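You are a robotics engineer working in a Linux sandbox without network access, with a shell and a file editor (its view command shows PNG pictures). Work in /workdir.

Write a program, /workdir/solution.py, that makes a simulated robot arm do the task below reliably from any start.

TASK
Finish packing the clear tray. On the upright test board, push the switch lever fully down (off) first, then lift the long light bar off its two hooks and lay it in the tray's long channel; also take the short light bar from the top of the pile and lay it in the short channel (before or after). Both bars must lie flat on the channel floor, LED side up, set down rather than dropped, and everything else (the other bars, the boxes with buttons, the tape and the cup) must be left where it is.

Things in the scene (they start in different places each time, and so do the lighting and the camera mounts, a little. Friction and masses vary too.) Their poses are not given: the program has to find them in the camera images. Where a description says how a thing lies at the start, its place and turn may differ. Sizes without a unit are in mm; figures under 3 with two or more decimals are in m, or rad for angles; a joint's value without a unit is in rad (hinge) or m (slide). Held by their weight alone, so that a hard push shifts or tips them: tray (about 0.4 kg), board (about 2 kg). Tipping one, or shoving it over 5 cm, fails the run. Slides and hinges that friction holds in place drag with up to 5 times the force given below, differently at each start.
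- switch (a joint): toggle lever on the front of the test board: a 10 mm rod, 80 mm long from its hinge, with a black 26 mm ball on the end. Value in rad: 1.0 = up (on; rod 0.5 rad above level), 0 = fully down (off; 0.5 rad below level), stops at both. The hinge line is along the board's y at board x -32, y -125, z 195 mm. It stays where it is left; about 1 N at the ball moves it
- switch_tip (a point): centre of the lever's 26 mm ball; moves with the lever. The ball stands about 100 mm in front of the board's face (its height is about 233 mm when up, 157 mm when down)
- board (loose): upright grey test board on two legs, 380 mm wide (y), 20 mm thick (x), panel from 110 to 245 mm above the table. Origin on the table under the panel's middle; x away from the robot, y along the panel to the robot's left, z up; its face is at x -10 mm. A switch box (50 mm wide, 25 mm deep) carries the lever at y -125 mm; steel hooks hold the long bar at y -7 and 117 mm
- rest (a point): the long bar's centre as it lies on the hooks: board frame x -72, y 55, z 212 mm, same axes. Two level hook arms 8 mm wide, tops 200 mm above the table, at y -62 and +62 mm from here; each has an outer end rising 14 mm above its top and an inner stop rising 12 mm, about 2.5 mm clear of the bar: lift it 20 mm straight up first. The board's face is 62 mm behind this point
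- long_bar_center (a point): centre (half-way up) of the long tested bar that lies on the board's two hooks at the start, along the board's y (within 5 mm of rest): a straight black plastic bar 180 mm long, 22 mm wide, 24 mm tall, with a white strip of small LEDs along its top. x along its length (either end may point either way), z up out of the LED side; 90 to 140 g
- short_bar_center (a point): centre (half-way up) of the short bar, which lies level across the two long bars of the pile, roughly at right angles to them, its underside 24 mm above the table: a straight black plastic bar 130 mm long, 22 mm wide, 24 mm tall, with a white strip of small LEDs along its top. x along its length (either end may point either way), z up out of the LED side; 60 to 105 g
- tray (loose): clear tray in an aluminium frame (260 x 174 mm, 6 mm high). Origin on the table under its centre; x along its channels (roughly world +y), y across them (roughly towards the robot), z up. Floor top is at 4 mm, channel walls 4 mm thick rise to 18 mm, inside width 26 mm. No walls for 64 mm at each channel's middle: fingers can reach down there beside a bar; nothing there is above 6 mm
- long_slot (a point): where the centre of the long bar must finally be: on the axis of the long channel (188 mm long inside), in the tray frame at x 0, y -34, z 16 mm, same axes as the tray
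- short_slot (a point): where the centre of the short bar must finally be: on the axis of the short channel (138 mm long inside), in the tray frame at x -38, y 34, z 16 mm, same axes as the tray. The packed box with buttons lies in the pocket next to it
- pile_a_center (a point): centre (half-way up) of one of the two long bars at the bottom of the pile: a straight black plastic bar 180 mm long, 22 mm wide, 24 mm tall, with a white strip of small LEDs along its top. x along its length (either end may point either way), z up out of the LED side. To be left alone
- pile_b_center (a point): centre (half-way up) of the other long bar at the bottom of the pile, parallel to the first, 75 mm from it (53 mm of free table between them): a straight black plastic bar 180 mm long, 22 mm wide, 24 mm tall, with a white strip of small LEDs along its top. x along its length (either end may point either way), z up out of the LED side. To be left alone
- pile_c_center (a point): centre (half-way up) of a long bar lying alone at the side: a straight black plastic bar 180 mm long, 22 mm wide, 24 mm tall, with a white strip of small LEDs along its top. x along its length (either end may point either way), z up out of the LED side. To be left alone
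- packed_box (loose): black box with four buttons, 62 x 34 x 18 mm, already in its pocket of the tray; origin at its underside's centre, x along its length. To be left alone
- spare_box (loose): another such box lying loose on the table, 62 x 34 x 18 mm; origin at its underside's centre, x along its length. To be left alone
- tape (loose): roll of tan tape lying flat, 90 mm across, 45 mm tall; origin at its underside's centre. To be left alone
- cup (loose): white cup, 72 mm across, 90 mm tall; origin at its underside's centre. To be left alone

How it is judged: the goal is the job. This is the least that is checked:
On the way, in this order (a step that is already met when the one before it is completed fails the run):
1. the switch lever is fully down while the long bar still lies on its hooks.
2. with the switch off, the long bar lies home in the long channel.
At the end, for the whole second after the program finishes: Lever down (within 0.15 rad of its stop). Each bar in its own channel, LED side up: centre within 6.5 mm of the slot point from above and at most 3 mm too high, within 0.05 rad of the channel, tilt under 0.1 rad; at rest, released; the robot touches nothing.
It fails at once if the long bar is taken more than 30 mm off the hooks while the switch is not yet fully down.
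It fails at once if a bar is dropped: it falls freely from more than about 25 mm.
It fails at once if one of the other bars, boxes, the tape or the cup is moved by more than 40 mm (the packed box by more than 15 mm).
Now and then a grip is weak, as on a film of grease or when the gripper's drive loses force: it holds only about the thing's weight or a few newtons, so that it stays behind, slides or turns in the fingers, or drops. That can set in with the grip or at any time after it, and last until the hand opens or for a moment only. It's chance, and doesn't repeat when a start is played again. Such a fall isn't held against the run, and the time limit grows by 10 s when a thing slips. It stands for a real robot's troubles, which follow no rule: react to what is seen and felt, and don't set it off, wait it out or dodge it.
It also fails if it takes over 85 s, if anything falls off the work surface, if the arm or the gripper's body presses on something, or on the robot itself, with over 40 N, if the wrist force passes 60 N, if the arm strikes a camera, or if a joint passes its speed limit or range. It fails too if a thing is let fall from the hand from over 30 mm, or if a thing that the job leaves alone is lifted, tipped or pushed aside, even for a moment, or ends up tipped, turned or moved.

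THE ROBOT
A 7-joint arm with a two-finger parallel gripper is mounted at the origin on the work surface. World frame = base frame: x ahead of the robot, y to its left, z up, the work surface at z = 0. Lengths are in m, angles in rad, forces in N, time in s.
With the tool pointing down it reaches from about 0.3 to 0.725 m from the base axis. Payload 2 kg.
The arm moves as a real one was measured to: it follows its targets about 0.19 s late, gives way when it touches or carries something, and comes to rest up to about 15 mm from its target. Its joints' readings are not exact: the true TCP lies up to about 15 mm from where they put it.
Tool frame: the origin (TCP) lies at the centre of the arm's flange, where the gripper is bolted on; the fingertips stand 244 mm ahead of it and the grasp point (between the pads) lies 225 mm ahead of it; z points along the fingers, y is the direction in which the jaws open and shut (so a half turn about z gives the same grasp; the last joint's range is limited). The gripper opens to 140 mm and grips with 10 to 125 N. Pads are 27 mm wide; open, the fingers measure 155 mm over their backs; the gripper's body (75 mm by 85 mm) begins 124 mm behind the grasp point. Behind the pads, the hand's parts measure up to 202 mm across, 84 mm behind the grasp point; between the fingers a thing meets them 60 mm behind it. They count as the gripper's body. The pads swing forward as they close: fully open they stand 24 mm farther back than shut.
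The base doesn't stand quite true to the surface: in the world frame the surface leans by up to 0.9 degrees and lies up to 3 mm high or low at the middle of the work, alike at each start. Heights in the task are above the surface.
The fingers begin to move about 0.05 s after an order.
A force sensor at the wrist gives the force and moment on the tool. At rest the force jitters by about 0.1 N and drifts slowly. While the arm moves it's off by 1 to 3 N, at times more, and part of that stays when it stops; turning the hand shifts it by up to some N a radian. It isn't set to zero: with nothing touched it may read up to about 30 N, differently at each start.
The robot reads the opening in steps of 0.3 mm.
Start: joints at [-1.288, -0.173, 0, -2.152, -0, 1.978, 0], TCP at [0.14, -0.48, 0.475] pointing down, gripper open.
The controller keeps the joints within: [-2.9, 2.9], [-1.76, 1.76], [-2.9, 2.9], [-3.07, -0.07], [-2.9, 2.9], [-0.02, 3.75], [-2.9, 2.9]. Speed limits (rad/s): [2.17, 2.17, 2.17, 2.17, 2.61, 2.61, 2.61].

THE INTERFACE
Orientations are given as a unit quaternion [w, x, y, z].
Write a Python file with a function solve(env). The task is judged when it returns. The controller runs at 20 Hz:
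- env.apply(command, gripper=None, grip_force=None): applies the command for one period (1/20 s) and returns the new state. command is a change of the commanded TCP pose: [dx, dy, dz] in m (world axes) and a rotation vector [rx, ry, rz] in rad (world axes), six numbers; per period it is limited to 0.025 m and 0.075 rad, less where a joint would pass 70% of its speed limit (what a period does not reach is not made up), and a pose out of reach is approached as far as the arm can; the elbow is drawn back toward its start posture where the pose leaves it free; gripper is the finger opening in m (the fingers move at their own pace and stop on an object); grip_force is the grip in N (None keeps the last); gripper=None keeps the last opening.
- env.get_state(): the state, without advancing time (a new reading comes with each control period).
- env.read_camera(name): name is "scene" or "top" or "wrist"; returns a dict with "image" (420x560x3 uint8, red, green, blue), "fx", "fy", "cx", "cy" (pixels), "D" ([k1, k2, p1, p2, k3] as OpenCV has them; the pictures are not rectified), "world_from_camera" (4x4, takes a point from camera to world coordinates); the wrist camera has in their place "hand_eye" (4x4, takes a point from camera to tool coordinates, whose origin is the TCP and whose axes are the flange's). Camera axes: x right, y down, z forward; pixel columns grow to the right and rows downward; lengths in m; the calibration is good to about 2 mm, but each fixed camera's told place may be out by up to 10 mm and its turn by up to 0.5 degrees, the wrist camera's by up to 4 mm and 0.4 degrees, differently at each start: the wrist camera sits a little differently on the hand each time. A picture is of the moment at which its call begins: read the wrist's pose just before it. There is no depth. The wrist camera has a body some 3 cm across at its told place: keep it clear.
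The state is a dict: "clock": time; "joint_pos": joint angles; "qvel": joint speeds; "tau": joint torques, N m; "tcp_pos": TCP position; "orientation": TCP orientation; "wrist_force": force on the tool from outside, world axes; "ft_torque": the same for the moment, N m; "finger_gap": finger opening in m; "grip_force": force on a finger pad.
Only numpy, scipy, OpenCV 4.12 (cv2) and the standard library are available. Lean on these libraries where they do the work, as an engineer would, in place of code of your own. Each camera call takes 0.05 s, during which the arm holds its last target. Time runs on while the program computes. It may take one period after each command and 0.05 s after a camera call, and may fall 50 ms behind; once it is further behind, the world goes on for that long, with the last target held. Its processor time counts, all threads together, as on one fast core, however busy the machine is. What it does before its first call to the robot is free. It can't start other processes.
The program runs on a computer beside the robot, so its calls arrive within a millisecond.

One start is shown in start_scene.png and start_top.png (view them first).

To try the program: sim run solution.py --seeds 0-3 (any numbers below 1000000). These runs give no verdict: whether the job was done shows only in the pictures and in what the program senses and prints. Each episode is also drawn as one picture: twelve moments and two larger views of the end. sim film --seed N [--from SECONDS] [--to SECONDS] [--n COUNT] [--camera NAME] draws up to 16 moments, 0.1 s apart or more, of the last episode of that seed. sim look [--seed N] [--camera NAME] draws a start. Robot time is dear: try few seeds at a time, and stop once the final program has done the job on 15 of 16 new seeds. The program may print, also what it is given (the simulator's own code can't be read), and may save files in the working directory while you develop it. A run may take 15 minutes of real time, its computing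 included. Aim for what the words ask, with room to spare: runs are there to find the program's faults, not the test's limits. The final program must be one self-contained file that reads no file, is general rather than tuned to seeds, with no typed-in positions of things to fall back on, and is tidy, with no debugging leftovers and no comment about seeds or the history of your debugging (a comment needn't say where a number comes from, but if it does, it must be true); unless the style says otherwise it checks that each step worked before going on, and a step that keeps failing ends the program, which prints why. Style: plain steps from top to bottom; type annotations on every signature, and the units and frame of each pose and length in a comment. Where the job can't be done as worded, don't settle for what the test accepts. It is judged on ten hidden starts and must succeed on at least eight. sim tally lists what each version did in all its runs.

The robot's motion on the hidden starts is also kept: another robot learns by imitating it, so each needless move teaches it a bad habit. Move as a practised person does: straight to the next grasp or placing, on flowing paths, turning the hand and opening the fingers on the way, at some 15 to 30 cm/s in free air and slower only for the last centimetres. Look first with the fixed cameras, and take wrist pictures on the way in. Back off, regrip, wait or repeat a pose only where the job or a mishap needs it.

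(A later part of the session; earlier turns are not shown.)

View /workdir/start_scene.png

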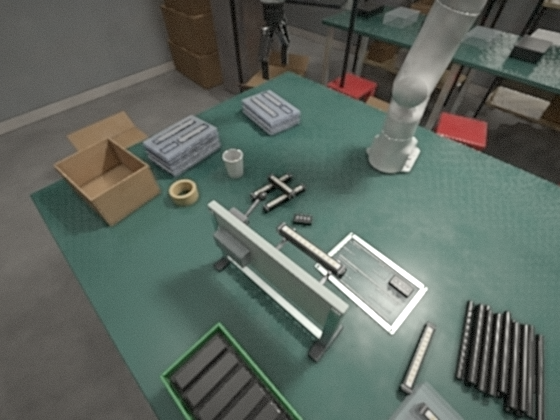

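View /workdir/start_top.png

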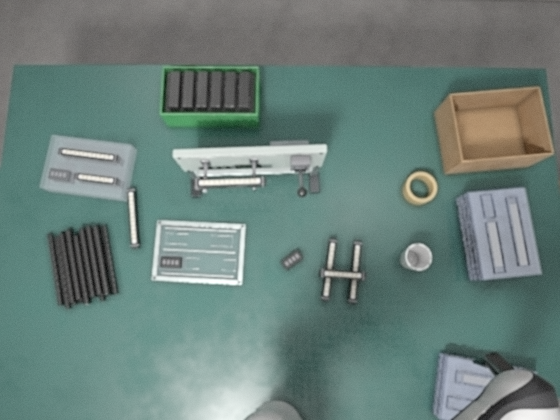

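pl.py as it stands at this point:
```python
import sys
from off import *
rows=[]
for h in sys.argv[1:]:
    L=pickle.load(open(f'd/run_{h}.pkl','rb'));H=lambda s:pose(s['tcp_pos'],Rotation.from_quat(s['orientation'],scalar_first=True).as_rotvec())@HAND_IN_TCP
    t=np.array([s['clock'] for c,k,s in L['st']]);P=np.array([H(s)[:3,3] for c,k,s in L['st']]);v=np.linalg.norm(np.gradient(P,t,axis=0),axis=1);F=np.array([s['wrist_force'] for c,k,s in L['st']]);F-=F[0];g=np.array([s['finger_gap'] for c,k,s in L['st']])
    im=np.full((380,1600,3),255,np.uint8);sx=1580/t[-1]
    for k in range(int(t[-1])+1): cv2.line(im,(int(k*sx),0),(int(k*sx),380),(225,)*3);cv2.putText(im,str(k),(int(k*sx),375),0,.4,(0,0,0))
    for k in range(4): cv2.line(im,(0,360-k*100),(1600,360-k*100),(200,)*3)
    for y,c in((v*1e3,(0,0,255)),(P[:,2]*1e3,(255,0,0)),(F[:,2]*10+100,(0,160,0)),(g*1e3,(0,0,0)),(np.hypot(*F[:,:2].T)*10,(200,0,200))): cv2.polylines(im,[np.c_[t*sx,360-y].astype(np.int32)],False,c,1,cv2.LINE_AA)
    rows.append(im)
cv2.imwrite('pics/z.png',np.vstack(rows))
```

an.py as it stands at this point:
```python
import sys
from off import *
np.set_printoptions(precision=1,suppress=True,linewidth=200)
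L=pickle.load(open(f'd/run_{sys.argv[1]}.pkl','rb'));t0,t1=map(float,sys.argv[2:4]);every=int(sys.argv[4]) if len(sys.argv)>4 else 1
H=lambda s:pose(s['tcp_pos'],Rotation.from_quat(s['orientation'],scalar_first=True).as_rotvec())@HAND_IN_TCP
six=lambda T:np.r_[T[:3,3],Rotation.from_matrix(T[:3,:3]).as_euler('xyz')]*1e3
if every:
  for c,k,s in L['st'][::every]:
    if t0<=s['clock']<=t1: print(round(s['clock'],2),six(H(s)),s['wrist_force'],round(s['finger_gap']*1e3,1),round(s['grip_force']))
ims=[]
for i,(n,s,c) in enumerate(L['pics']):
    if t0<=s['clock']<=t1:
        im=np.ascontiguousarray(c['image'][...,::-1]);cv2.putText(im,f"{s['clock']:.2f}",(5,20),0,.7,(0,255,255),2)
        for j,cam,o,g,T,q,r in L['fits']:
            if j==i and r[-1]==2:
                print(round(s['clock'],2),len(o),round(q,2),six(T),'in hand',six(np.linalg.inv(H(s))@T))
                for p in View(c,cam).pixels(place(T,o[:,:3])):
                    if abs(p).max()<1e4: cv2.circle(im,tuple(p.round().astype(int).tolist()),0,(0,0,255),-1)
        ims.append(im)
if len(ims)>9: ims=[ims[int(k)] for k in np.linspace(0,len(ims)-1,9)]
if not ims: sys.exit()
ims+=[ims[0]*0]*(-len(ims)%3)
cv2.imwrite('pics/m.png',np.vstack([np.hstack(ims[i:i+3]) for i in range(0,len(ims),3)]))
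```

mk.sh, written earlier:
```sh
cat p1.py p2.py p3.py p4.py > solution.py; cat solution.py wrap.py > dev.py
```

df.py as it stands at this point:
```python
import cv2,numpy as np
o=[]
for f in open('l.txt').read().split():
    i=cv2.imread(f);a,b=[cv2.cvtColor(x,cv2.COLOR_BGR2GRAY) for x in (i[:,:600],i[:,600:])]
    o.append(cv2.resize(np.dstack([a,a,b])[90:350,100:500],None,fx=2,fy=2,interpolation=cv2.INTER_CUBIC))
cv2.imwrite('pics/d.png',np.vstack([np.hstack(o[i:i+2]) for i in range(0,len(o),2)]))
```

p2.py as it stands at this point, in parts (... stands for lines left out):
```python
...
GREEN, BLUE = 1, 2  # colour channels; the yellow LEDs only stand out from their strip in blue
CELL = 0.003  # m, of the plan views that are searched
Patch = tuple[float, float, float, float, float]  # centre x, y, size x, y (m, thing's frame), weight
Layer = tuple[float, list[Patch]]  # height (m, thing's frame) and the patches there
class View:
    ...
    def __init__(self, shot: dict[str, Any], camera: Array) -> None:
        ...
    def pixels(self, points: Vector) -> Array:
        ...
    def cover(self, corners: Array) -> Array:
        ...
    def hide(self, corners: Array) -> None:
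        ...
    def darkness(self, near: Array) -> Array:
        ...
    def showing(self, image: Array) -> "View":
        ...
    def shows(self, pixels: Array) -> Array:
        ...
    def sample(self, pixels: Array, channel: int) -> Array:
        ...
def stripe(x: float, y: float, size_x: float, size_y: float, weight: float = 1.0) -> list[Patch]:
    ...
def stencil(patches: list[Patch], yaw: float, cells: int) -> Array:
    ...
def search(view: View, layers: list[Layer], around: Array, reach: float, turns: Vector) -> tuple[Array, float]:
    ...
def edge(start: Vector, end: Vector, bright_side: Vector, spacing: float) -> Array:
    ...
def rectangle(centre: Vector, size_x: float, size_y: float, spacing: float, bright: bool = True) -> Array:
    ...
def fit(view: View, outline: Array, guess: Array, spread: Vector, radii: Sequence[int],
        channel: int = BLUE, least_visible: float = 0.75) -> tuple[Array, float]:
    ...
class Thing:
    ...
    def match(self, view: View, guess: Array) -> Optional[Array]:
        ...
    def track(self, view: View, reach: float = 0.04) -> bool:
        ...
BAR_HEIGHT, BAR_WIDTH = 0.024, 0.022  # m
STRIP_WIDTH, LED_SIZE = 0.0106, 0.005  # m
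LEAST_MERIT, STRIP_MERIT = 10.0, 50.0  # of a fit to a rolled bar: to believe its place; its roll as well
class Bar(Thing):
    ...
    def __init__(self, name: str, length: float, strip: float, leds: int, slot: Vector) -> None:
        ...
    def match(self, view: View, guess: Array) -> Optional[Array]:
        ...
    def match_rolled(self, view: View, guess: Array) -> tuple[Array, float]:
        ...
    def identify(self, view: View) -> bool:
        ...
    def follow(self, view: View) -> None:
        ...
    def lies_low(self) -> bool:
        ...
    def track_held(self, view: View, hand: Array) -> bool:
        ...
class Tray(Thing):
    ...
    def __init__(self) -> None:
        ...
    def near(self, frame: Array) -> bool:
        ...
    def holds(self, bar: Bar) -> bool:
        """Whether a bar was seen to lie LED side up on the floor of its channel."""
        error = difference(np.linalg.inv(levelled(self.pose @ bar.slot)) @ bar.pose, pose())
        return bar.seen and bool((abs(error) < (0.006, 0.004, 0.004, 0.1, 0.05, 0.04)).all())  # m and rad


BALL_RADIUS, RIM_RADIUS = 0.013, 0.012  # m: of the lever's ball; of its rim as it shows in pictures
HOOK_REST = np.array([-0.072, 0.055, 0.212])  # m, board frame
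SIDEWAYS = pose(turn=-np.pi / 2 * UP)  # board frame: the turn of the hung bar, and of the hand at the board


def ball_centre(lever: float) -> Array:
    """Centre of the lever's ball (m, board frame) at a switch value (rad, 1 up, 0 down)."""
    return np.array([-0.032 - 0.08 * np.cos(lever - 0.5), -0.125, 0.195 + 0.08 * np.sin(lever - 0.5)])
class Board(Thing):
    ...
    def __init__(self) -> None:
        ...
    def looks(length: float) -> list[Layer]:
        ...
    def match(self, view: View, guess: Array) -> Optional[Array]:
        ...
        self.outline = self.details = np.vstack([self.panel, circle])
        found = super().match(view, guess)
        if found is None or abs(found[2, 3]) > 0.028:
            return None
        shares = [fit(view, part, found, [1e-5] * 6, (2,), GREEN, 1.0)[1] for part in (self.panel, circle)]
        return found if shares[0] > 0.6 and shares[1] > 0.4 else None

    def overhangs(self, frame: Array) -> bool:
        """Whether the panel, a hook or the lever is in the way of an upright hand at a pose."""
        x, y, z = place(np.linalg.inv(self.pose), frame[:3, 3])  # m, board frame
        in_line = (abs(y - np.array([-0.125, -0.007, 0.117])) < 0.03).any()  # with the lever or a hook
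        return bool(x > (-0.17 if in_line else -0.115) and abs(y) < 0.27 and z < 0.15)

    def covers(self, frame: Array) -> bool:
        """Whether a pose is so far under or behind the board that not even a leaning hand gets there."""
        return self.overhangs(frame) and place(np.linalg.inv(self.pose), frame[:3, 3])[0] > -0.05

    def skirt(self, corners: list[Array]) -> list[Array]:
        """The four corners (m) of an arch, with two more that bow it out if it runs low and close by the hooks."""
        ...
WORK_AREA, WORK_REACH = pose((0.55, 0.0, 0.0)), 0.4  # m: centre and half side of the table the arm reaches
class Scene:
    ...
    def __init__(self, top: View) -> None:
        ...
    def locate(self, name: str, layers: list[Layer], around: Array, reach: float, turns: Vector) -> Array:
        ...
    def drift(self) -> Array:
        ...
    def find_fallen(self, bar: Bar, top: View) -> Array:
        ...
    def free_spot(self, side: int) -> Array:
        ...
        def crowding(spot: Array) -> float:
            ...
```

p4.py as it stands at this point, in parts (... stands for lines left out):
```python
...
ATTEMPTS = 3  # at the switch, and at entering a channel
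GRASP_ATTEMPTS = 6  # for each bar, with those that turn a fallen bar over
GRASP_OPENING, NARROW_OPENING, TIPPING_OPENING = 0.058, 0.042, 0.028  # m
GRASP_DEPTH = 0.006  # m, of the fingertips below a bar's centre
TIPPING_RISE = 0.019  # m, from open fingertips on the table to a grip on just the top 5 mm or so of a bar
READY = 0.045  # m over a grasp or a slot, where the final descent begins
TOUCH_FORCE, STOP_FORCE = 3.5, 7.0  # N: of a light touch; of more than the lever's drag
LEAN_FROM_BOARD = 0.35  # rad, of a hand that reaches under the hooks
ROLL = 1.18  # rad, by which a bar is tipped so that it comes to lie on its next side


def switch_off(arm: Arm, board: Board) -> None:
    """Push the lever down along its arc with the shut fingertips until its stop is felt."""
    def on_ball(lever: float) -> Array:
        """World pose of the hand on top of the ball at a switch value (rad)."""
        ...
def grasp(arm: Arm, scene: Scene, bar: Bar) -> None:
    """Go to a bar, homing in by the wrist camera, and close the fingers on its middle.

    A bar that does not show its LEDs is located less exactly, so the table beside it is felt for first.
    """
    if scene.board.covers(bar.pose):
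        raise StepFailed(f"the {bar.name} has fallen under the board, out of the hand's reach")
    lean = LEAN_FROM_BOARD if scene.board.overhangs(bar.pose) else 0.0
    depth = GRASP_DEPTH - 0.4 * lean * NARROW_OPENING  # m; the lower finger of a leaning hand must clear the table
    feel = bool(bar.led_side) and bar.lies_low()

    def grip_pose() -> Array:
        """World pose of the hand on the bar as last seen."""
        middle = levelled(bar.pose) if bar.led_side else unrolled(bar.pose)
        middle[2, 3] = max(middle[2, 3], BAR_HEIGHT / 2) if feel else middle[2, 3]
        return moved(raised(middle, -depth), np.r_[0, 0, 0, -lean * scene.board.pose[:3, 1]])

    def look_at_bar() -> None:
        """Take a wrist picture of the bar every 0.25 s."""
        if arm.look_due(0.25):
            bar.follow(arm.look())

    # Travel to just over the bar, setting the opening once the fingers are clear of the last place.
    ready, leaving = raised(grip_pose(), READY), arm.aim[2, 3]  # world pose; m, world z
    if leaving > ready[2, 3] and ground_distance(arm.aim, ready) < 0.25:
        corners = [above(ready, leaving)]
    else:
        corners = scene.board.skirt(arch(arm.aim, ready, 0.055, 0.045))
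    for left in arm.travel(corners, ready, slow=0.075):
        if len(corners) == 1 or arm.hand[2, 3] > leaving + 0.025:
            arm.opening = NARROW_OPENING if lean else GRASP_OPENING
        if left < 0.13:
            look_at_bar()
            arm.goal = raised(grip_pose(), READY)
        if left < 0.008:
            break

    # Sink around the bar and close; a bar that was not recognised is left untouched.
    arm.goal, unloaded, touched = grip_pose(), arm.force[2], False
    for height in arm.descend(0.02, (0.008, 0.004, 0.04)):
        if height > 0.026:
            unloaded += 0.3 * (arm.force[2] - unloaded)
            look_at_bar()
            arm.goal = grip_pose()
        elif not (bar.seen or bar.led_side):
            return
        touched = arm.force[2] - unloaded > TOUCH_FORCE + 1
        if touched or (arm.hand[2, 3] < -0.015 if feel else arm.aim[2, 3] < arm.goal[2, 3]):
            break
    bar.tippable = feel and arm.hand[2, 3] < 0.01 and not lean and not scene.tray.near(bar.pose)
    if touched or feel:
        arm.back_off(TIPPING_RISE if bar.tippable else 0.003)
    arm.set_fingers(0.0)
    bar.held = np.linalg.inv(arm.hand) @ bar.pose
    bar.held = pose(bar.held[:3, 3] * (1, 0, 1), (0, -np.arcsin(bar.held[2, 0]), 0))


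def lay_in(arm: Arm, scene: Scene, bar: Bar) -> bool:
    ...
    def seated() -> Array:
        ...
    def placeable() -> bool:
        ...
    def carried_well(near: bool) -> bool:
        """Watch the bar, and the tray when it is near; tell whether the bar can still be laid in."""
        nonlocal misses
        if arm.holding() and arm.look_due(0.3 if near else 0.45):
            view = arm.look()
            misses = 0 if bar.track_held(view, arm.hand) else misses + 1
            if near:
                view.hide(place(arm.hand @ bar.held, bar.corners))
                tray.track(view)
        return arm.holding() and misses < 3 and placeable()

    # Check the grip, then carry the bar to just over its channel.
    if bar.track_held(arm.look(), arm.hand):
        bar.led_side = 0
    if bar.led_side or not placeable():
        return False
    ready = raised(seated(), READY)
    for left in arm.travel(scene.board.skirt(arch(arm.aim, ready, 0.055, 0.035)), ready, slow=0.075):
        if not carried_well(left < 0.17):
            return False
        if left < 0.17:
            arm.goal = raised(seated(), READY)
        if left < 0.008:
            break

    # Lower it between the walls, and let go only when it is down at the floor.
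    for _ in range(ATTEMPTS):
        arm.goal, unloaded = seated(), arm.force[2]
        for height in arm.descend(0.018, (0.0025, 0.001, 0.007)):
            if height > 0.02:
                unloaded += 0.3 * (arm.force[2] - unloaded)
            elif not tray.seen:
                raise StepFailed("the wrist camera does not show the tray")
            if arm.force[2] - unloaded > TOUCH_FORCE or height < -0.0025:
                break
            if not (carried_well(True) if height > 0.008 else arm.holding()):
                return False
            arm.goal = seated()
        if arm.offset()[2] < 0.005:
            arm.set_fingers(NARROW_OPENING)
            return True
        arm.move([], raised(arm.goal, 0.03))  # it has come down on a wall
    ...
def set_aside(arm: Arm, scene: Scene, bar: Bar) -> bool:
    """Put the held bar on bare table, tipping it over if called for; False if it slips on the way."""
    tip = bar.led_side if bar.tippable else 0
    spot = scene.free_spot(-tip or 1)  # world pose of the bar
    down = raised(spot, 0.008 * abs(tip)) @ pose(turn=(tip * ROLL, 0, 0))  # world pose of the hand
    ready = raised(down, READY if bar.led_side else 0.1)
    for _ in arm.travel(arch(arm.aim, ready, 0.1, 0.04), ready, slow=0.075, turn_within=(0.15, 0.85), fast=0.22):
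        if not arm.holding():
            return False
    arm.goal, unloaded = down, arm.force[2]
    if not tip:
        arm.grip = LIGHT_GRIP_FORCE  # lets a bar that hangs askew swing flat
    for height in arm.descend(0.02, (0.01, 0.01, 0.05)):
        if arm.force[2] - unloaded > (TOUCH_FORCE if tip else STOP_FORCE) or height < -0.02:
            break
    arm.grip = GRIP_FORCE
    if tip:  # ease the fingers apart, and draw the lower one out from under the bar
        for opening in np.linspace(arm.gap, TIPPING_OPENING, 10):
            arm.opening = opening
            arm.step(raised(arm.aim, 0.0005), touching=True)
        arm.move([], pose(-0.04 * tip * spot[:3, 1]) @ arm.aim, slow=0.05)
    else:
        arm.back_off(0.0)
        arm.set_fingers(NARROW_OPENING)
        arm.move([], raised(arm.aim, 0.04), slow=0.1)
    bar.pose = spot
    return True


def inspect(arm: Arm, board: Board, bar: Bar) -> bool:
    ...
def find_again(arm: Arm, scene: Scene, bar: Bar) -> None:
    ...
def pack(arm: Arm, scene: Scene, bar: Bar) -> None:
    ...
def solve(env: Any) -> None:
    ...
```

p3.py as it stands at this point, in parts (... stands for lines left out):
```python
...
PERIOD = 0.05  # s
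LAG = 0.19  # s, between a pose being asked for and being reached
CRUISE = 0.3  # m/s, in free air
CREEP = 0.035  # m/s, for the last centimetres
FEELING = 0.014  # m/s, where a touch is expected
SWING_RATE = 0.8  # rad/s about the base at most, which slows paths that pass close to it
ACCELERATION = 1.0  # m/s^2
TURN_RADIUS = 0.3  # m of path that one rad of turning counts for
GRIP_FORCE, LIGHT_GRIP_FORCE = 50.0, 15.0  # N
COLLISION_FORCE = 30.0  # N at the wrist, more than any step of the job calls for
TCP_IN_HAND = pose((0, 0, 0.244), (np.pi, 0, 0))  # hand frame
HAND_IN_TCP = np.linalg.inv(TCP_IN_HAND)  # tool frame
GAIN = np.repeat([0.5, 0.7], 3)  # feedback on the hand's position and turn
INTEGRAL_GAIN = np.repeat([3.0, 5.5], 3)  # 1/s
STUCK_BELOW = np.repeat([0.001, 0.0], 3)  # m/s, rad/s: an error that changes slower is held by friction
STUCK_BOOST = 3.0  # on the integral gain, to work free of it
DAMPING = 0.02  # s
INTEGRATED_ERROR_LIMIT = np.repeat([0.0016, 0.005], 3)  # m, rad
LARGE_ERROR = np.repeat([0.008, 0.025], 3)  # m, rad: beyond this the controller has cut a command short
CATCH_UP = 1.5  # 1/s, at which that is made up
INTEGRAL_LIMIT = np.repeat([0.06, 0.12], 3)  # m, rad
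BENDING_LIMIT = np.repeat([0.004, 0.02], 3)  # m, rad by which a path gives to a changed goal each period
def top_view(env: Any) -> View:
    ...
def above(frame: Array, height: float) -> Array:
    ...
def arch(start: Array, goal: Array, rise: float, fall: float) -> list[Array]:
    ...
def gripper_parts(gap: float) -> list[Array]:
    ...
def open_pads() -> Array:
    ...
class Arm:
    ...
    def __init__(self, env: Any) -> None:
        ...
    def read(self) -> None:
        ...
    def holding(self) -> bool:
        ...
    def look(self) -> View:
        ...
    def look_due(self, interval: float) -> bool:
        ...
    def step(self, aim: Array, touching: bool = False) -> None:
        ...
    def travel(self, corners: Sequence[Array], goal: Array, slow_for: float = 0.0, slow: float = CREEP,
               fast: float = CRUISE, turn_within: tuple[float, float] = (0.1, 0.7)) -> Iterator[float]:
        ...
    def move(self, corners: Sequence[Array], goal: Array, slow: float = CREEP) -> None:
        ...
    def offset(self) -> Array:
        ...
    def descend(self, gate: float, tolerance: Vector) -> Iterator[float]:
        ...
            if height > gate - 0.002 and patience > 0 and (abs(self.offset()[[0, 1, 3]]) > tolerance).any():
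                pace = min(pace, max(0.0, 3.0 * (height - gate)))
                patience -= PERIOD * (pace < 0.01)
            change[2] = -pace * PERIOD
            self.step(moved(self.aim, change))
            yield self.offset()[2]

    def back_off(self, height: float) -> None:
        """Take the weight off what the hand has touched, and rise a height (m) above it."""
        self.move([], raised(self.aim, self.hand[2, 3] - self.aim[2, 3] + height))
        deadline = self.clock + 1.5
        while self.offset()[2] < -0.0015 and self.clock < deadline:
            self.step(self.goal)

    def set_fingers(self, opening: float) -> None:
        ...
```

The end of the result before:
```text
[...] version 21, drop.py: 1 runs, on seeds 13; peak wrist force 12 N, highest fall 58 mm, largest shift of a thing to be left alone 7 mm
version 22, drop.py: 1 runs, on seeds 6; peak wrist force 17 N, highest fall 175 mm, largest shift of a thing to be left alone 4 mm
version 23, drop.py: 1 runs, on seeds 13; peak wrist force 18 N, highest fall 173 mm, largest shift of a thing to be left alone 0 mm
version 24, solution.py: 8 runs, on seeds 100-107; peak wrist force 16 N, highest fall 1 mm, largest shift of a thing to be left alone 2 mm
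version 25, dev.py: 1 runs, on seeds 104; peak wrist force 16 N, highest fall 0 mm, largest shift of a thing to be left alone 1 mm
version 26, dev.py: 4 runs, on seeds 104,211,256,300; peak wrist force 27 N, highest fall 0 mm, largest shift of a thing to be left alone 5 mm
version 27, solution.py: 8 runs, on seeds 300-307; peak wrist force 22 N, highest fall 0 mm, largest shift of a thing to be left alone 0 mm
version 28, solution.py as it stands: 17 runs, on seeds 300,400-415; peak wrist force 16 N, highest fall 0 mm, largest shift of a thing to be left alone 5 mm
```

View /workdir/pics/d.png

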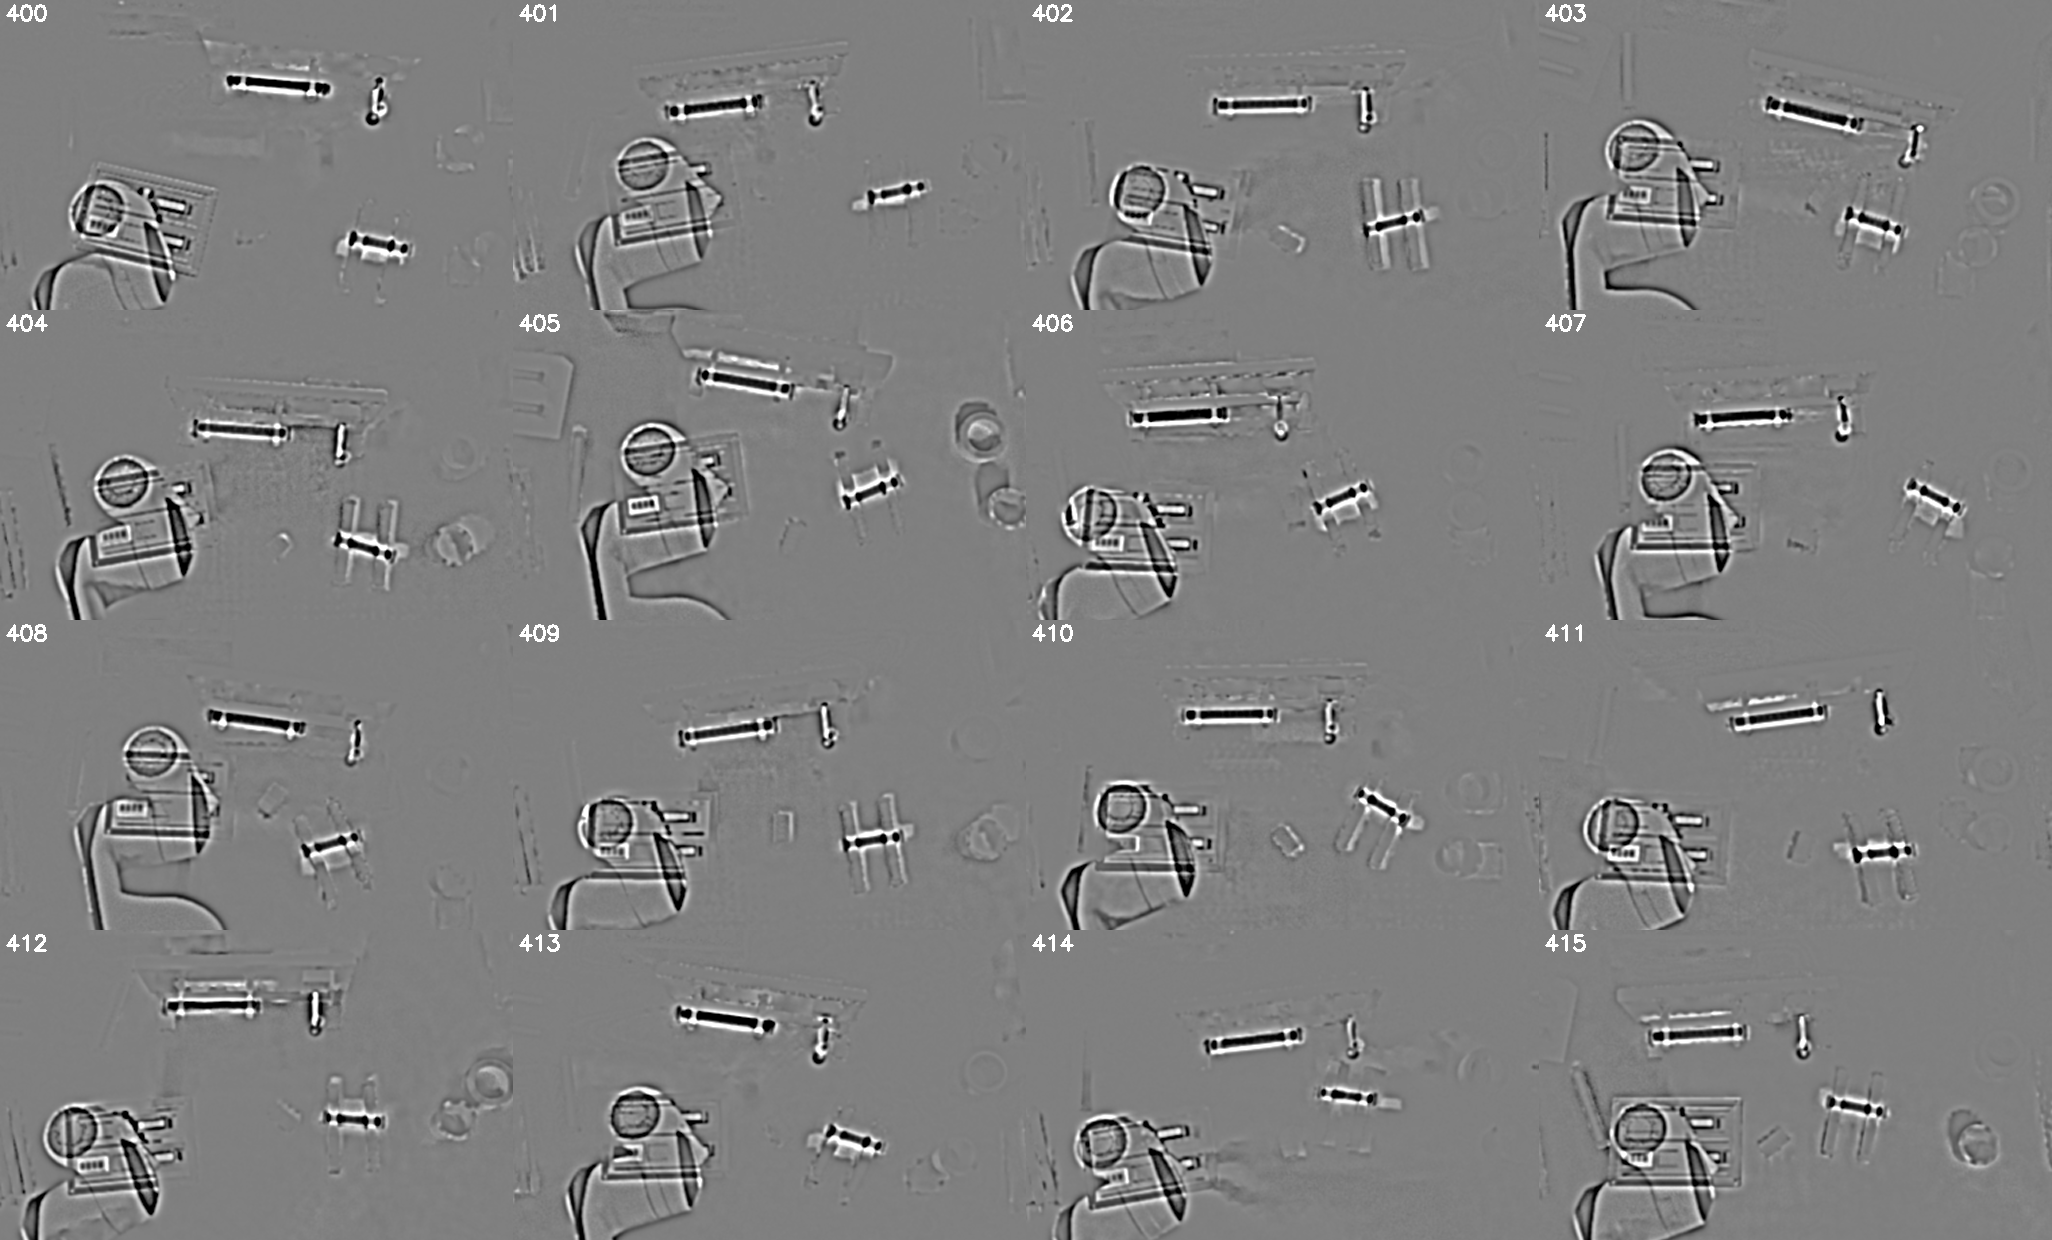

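```bash
cd /workdir && for s in 104 211 256 300 406 414; do sim film --seed $s --n 2 --camera top; done | sed 's/picture: //' > l2.txt; python3 - <<'E'
import cv2,numpy as np
o=[]
for k,f in enumerate(open('l2.txt').read().split()):
    i=cv2.imread(f);a,b=[cv2.cvtColor(x,cv2.COLOR_BGR2GRAY) for x in (i[:,:600],i[:,600:])]
    o.append(cv2.resize(np.dstack([a,a,b])[120:350,90:490],None,fx=2.4,fy=2.4,interpolation=cv2.INTER_CUBIC))
cv2.imwrite('pics/d.png',np.vstack([np.hstack(o[i:i+2]) for i in range(0,6,2)]))
E
python3 pl.py c45420 f4ea8f
```

View /workdir/pics/d.png

View /workdir/pics/z.png

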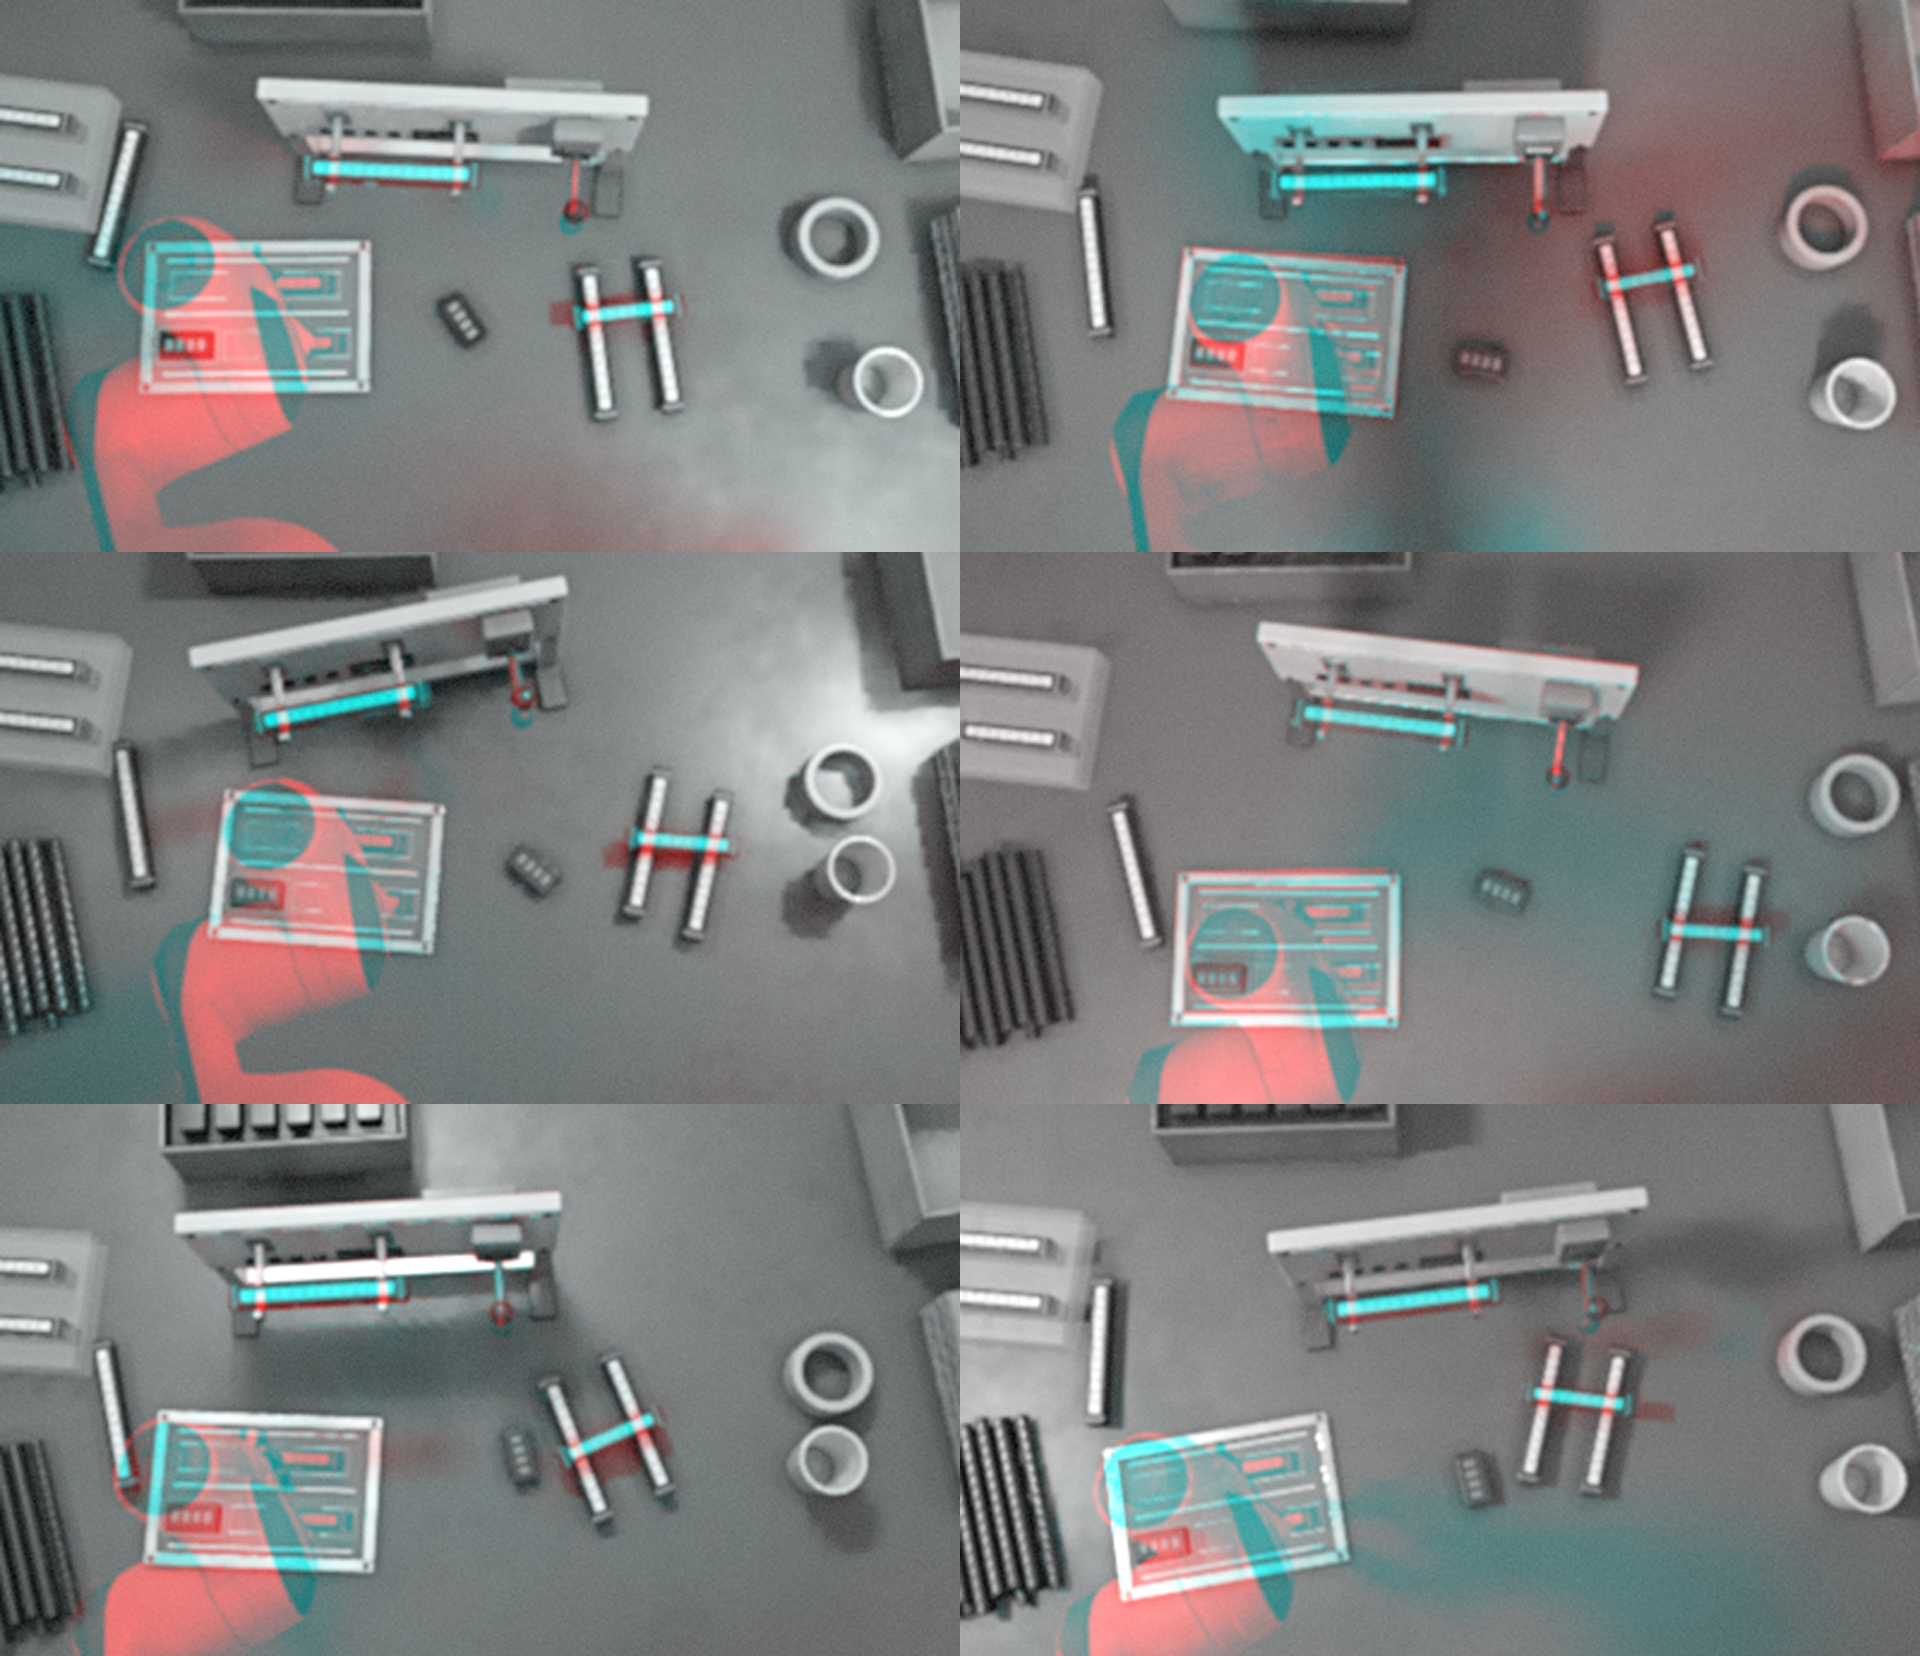

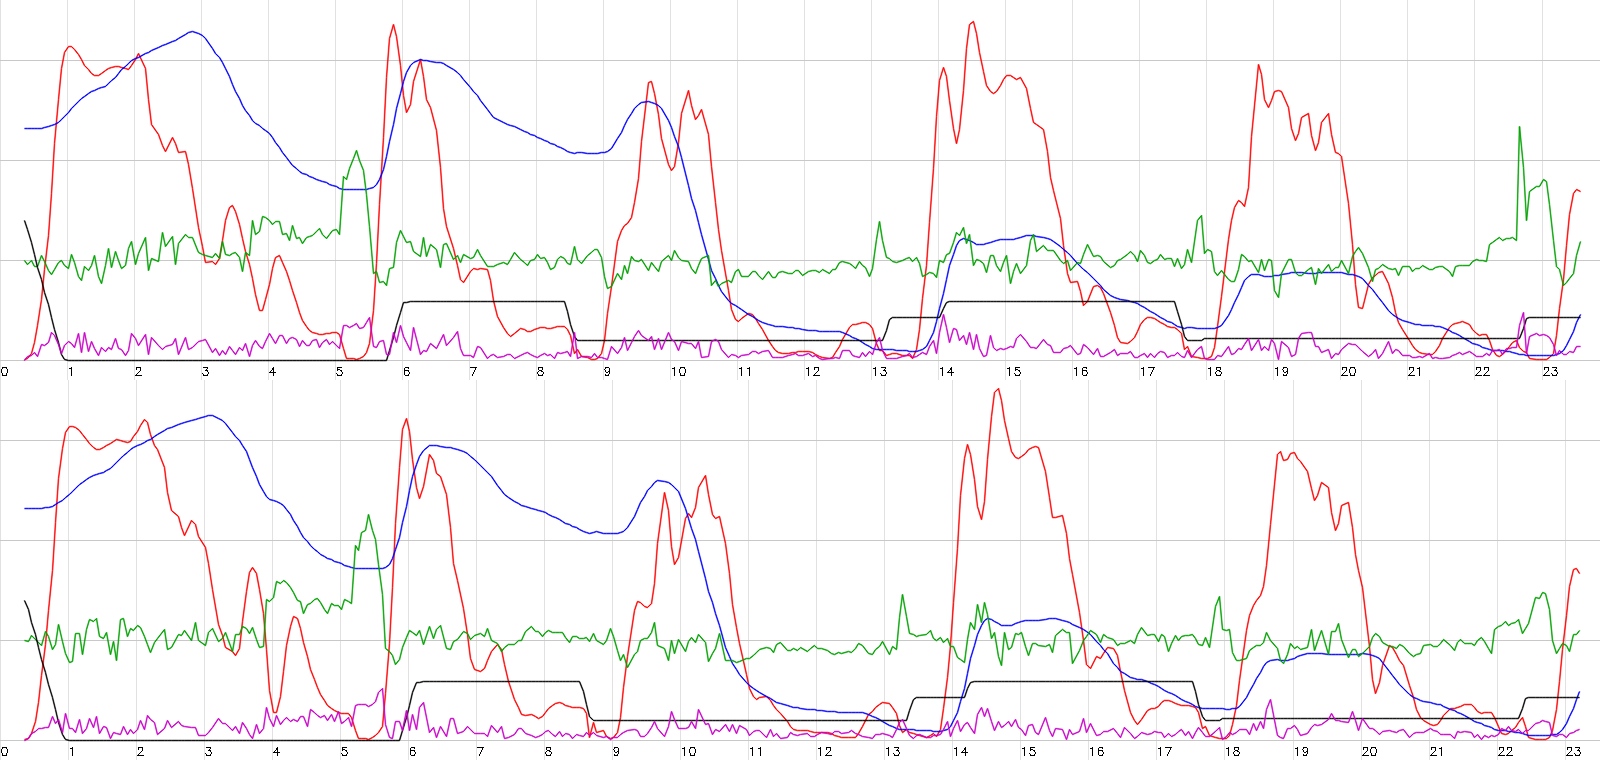

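```bash
cd /workdir && python3 an.py c45420 21.8 23.5 1 | cut -c1-150; python3 - <<'E'
s=open('p2.py').read()
a=s.index("    def overhangs(");b=s.index("    def covers(")
s=s[:a]+'''    def lean(self, frame: Array) -> float:
        """Angle (rad) by which a hand at a pose must lean away to clear the panel, the hooks and the lever."""
        x, y, z = place(np.linalg.inv(self.pose), frame[:3, 3])  # m, board frame
        if z > 0.15 or abs(y) > 0.27:
            return 0.0
        in_line = (abs(y - np.array([-0.125, -0.007, 0.117])) < 0.03).any()  # with the lever or a hook
        overlap = x + (0.185 if in_line else 0.115)  # m, of an upright hand, some 0.125 m above its fingertips
        return float(np.clip(overlap / 0.125, 0.0, MOST_LEAN))

    def overhangs(self, frame: Array) -> bool:
        """Whether the board is in the way of an upright hand at a pose."""
        return self.lean(frame) > 0

'''+s[b:]
s=s.replace("HOOK_REST = np.array(","MOST_LEAN = 0.35  # rad, of a hand that reaches under the hooks or the lever\nHOOK_REST = np.array(")
open('p2.py','w').write(s)
s=open('p4.py').read()
def rep(a,b):
    global s
    assert a in s,a
    s=s.replace(a,b)
rep("LEAN_FROM_BOARD = 0.35  # rad, of a hand that reaches under the hooks\n","")
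rep("    lean = LEAN_FROM_BOARD if scene.board.overhangs(bar.pose) else 0.0\n","    lean = scene.board.lean(bar.pose)  # rad\n")
rep("or height < -0.0025:","or height < -0.0005:")
rep('''            arm.set_fingers(NARROW_OPENING)
            return True
''','''            arm.stop_sinking()  # fingertips on the floor would drag the tray as they open
            arm.set_fingers(NARROW_OPENING)
            return True
''')
open('p4.py','w').write(s)
s=open('p3.py').read()
rep('''    def back_off(''','''    def stop_sinking(self) -> None:
        """Keep the hand, which follows late, from going down by more than another millimetre."""
        self.aim = raised(self.aim, max(0.0, self.hand[2, 3] - 0.001 - self.aim[2, 3]))

    def back_off(''')
open('p3.py','w').write(s)
E
sh mk.sh; sim run dev.py --seeds 414; sim run dev.py --seeds 300; sim tally | tail -1
```

```text
21.82 [  463.6   151.2    22.4    -0.3     3.  -1623.2] [ -6.8 -10.9 -10.1] 21.2 16
21.92 [  463.8   150.8    18.5    -0.2     3.1 -1622.9] [ -6.8 -11.8 -10.1] 21.2 16
21.97 [  463.7   150.8    16.8    -0.8     3.  -1622.8] [ -6.9 -11.2  -9.7] 21.2 16
22.02 [  463.7   150.8    15.4    -1.3     2.9 -1622.6] [ -6.5 -11.3  -9.5] 21.2 16
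22.07 [  463.7   150.9    14.2    -1.3     2.9 -1622.1] [ -6.6 -11.3  -9.6] 21.2 16
22.12 [  463.9   151.     13.     -0.8     3.  -1621.6] [ -6.3 -11.5  -9.6] 21.2 16
22.17 [  464.1   151.2    11.7     0.1     3.2 -1621.4] [ -5.7 -11.5  -9.7] 21.2 16
22.22 [  464.2   151.3    10.5     0.4     3.2 -1621.4] [ -6.7 -11.4  -7.9] 21.2 17
22.27 [  464.2   151.5     9.8     0.4     3.1 -1621.4] [ -7.  -11.8  -7.8] 21.2 17
22.32 [  464.2   151.5     9.5     0.4     2.9 -1621.5] [ -7.2 -11.6  -7.4] 21.2 17
22.37 [  464.2   151.5     9.3     0.5     2.7 -1621.6] [ -7.3 -11.6  -7.3] 21.2 17
22.42 [  464.2   151.6     9.2     0.9     2.6 -1621.8] [ -6.8 -11.3  -7.5] 21.2 17
22.47 [  464.3   151.6     8.8     1.4     2.7 -1622. ] [ -7.3 -11.7  -7.4] 21.2 17
22.52 [  464.3   151.6     8.2     1.8     2.7 -1622. ] [ -6.9 -12.2  -7.3] 21.2 18
22.57 [  464.3   151.6     7.5     2.1     2.8 -1622. ] [ -7.  -12.2  -7.3] 21.2 18
22.62 [  464.3   151.5     6.5     2.3     2.9 -1622.1] [ -7.1 -12.1  -7.6] 21.2 17
22.67 [  464.3   151.5     5.5     2.3     3.  -1622.3] [ -9.6 -12.    3.9] 21.5 23
22.72 [  464.3   151.4     5.3     2.8     3.  -1622.3] [-11.  -11.9  -0.3] 31.3 5
22.77 [  463.8   151.4     4.8     2.2     2.6 -1622. ] [ -6.8 -11.6  -5.5] 41.1 2
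22.82 [  463.8   151.4     4.7     2.2     2.4 -1621.8] [ -8.6 -11.7  -2.6] 42.0 3
22.92 [  463.8   151.4     4.7     2.4     2.  -1621.6] [ -8.9 -11.7  -2.2] 42.0 3
22.97 [  463.8   151.4     4.7     2.4     1.8 -1621.5] [ -8.7 -11.5  -2.1] 42.0 4
23.02 [  463.8   151.4     4.7     2.4     1.7 -1621.4] [ -8.8 -11.5  -1.5] 42.0 4
23.07 [  463.8   151.4     4.7     2.5     1.5 -1621.3] [ -8.8 -11.4  -1.7] 42.0 4
23.12 [  463.9   151.4     4.7     2.7     1.5 -1621.2] [ -8.5 -11.2  -4. ] 42.0 3
23.17 [  463.9   151.4     4.8     2.9     1.4 -1621.1] [ -7.9 -11.1  -7.6] 42.0 1
23.22 [  464.3   151.3     5.2     3.7     1.5 -1621.5] [ -6.3 -11.6 -10.2] 42.0 0
23.27 [  465.7   151.1     6.5     6.6     2.2 -1622.4] [ -6.4 -12.1 -10.5] 42.0 0
23.32 [  467.3   150.8     9.4     9.4     2.5 -1623.6] [ -6.5 -11.7 -12.1] 42.0 0
23.37 [  468.4   150.2    14.1     9.6     1.3 -1624.6] [ -5.8 -11.2 -11.8] 42.0 0
23.42 [  469.1   149.5    20.6     8.2    -1.1 -1625.4] [ -5.5 -10.9 -11.4] 42.0 0
23.47 [  469.6   148.9    28.5     6.9    -3.6 -1625.6] [ -6.9 -10.7 -10.8] 42.0 0
21.82 130 0.92 [  463.2   150.7    26.2    -0.8   -91.4 -1619.7] in hand [  0.5  -0.4   3.9  -0.4 -94.5   3.5]
21.82 130 0.94 [  463.4   152.2    28.1    -0.3     0.1 -1627.7] in hand [-1.1 -0.3  5.7  0.  -3.  -4.5]
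21.82 356 0.75 [ 500.   188.4   -0.5  -11.5    4.2 1514.8] in hand [ -39.    34.3  -23.   -11.8    7.2 3138. ]
22.82 356 0.71 [ 505.2  188.5   -0.1  -12.1    4.6 1541.8] in hand [  -39.2    39.5    -4.9    -9.8     6.9 -3119.5]
22.82 130 0.94 [  470.7   150.7    15.     -0.    -16.2 -1598.9] in hand [  0.4   6.9  10.3  -2.3 -18.6  23. ]
22.82 130 0.96 [  470.8   151.1    15.8     0.     -0.  -1600.2] in hand [-0.1  7.  11.1 -2.3 -2.3 21.6]
seed 414: ran (24.05 s, 0.25 s of it while the program computed)
  peaks (forces smoothed over 0.04 s; joint_speed as a share of its limit): {'wrist_N': 12.06, 'joint_speed': 0.31}
  printed:
    grasp 8.75 0.0 False [ 0.9  0.4  0.8 -1.9] [-68.5  56.1 208.8]
    down 13.05 [-0.6 -0.6  2.5] 3.800602985293198 [ 0.3  0.5  1.2 -1.3] [-1.8 -0.1  2.9] -0.004554343404788308 [448.8 271.1  -1.6]
    grasp 17.6 0.21499394768895153 False [ 0.3  1.6  2.2 -0.1] [-161.2 -113.6   34.4]
    down 21.75 [-3.2 -3.5 23.3] 24.200140454363993 [0.3 1.3 1.6 0.8] [-0.4  1.  -0.7] 0.05494093248497225 [448.7 270.9  -0.2]
    done: the switch is off and both bars lie in their channels
    log fd09ce t 22.75
    WEAK [(8.95, 37), (9.0, 15), (9.05, 13), (9.1, 12), (9.15, 12)] (9.15, 12)
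seed 414 drawn, picture: /workdir/pics/film_79_414.png
1 run
seed 300: ran (25.12 s, 0.22 s of it while the program computed)
  peaks (forces smoothed over 0.04 s; joint_speed as a share of its limit): {'wrist_N': 12.46, 'joint_speed': 0.38}
  printed:
    grasp 8.8167 0.0 False [ 3.1  0.7  1.4 -3.1] [-69.4  57.3 205.8]
    down 13.6667 [-0.8 -0.2  4. ] 4.849995632281312 [ 0.2  0.2 -0.2 -2.3] [-3.6 -0.6  5.6] -0.009216044202273631 [442.3 208.8  -1.6]
    grasp 18.4667 0.0 False [-0.3  1.1 -0.6  0.8] [-220.6 -334.    29.9]
    down 22.8167 [-1.3 -2.3  8.1] 8.58455602685876 [ 0.2  0.4  1.6 -0.6] [-0.3 -0.3  6.4] 0.0006658257553489994 [442.2 209.1  -0.6]
    done: the switch is off and both bars lie in their channels
    log 0cb79e t 23.8167
seed 300 drawn, picture: /workdir/pics/film_80_300.png
1 run
The program as it stands hasn't run.
```

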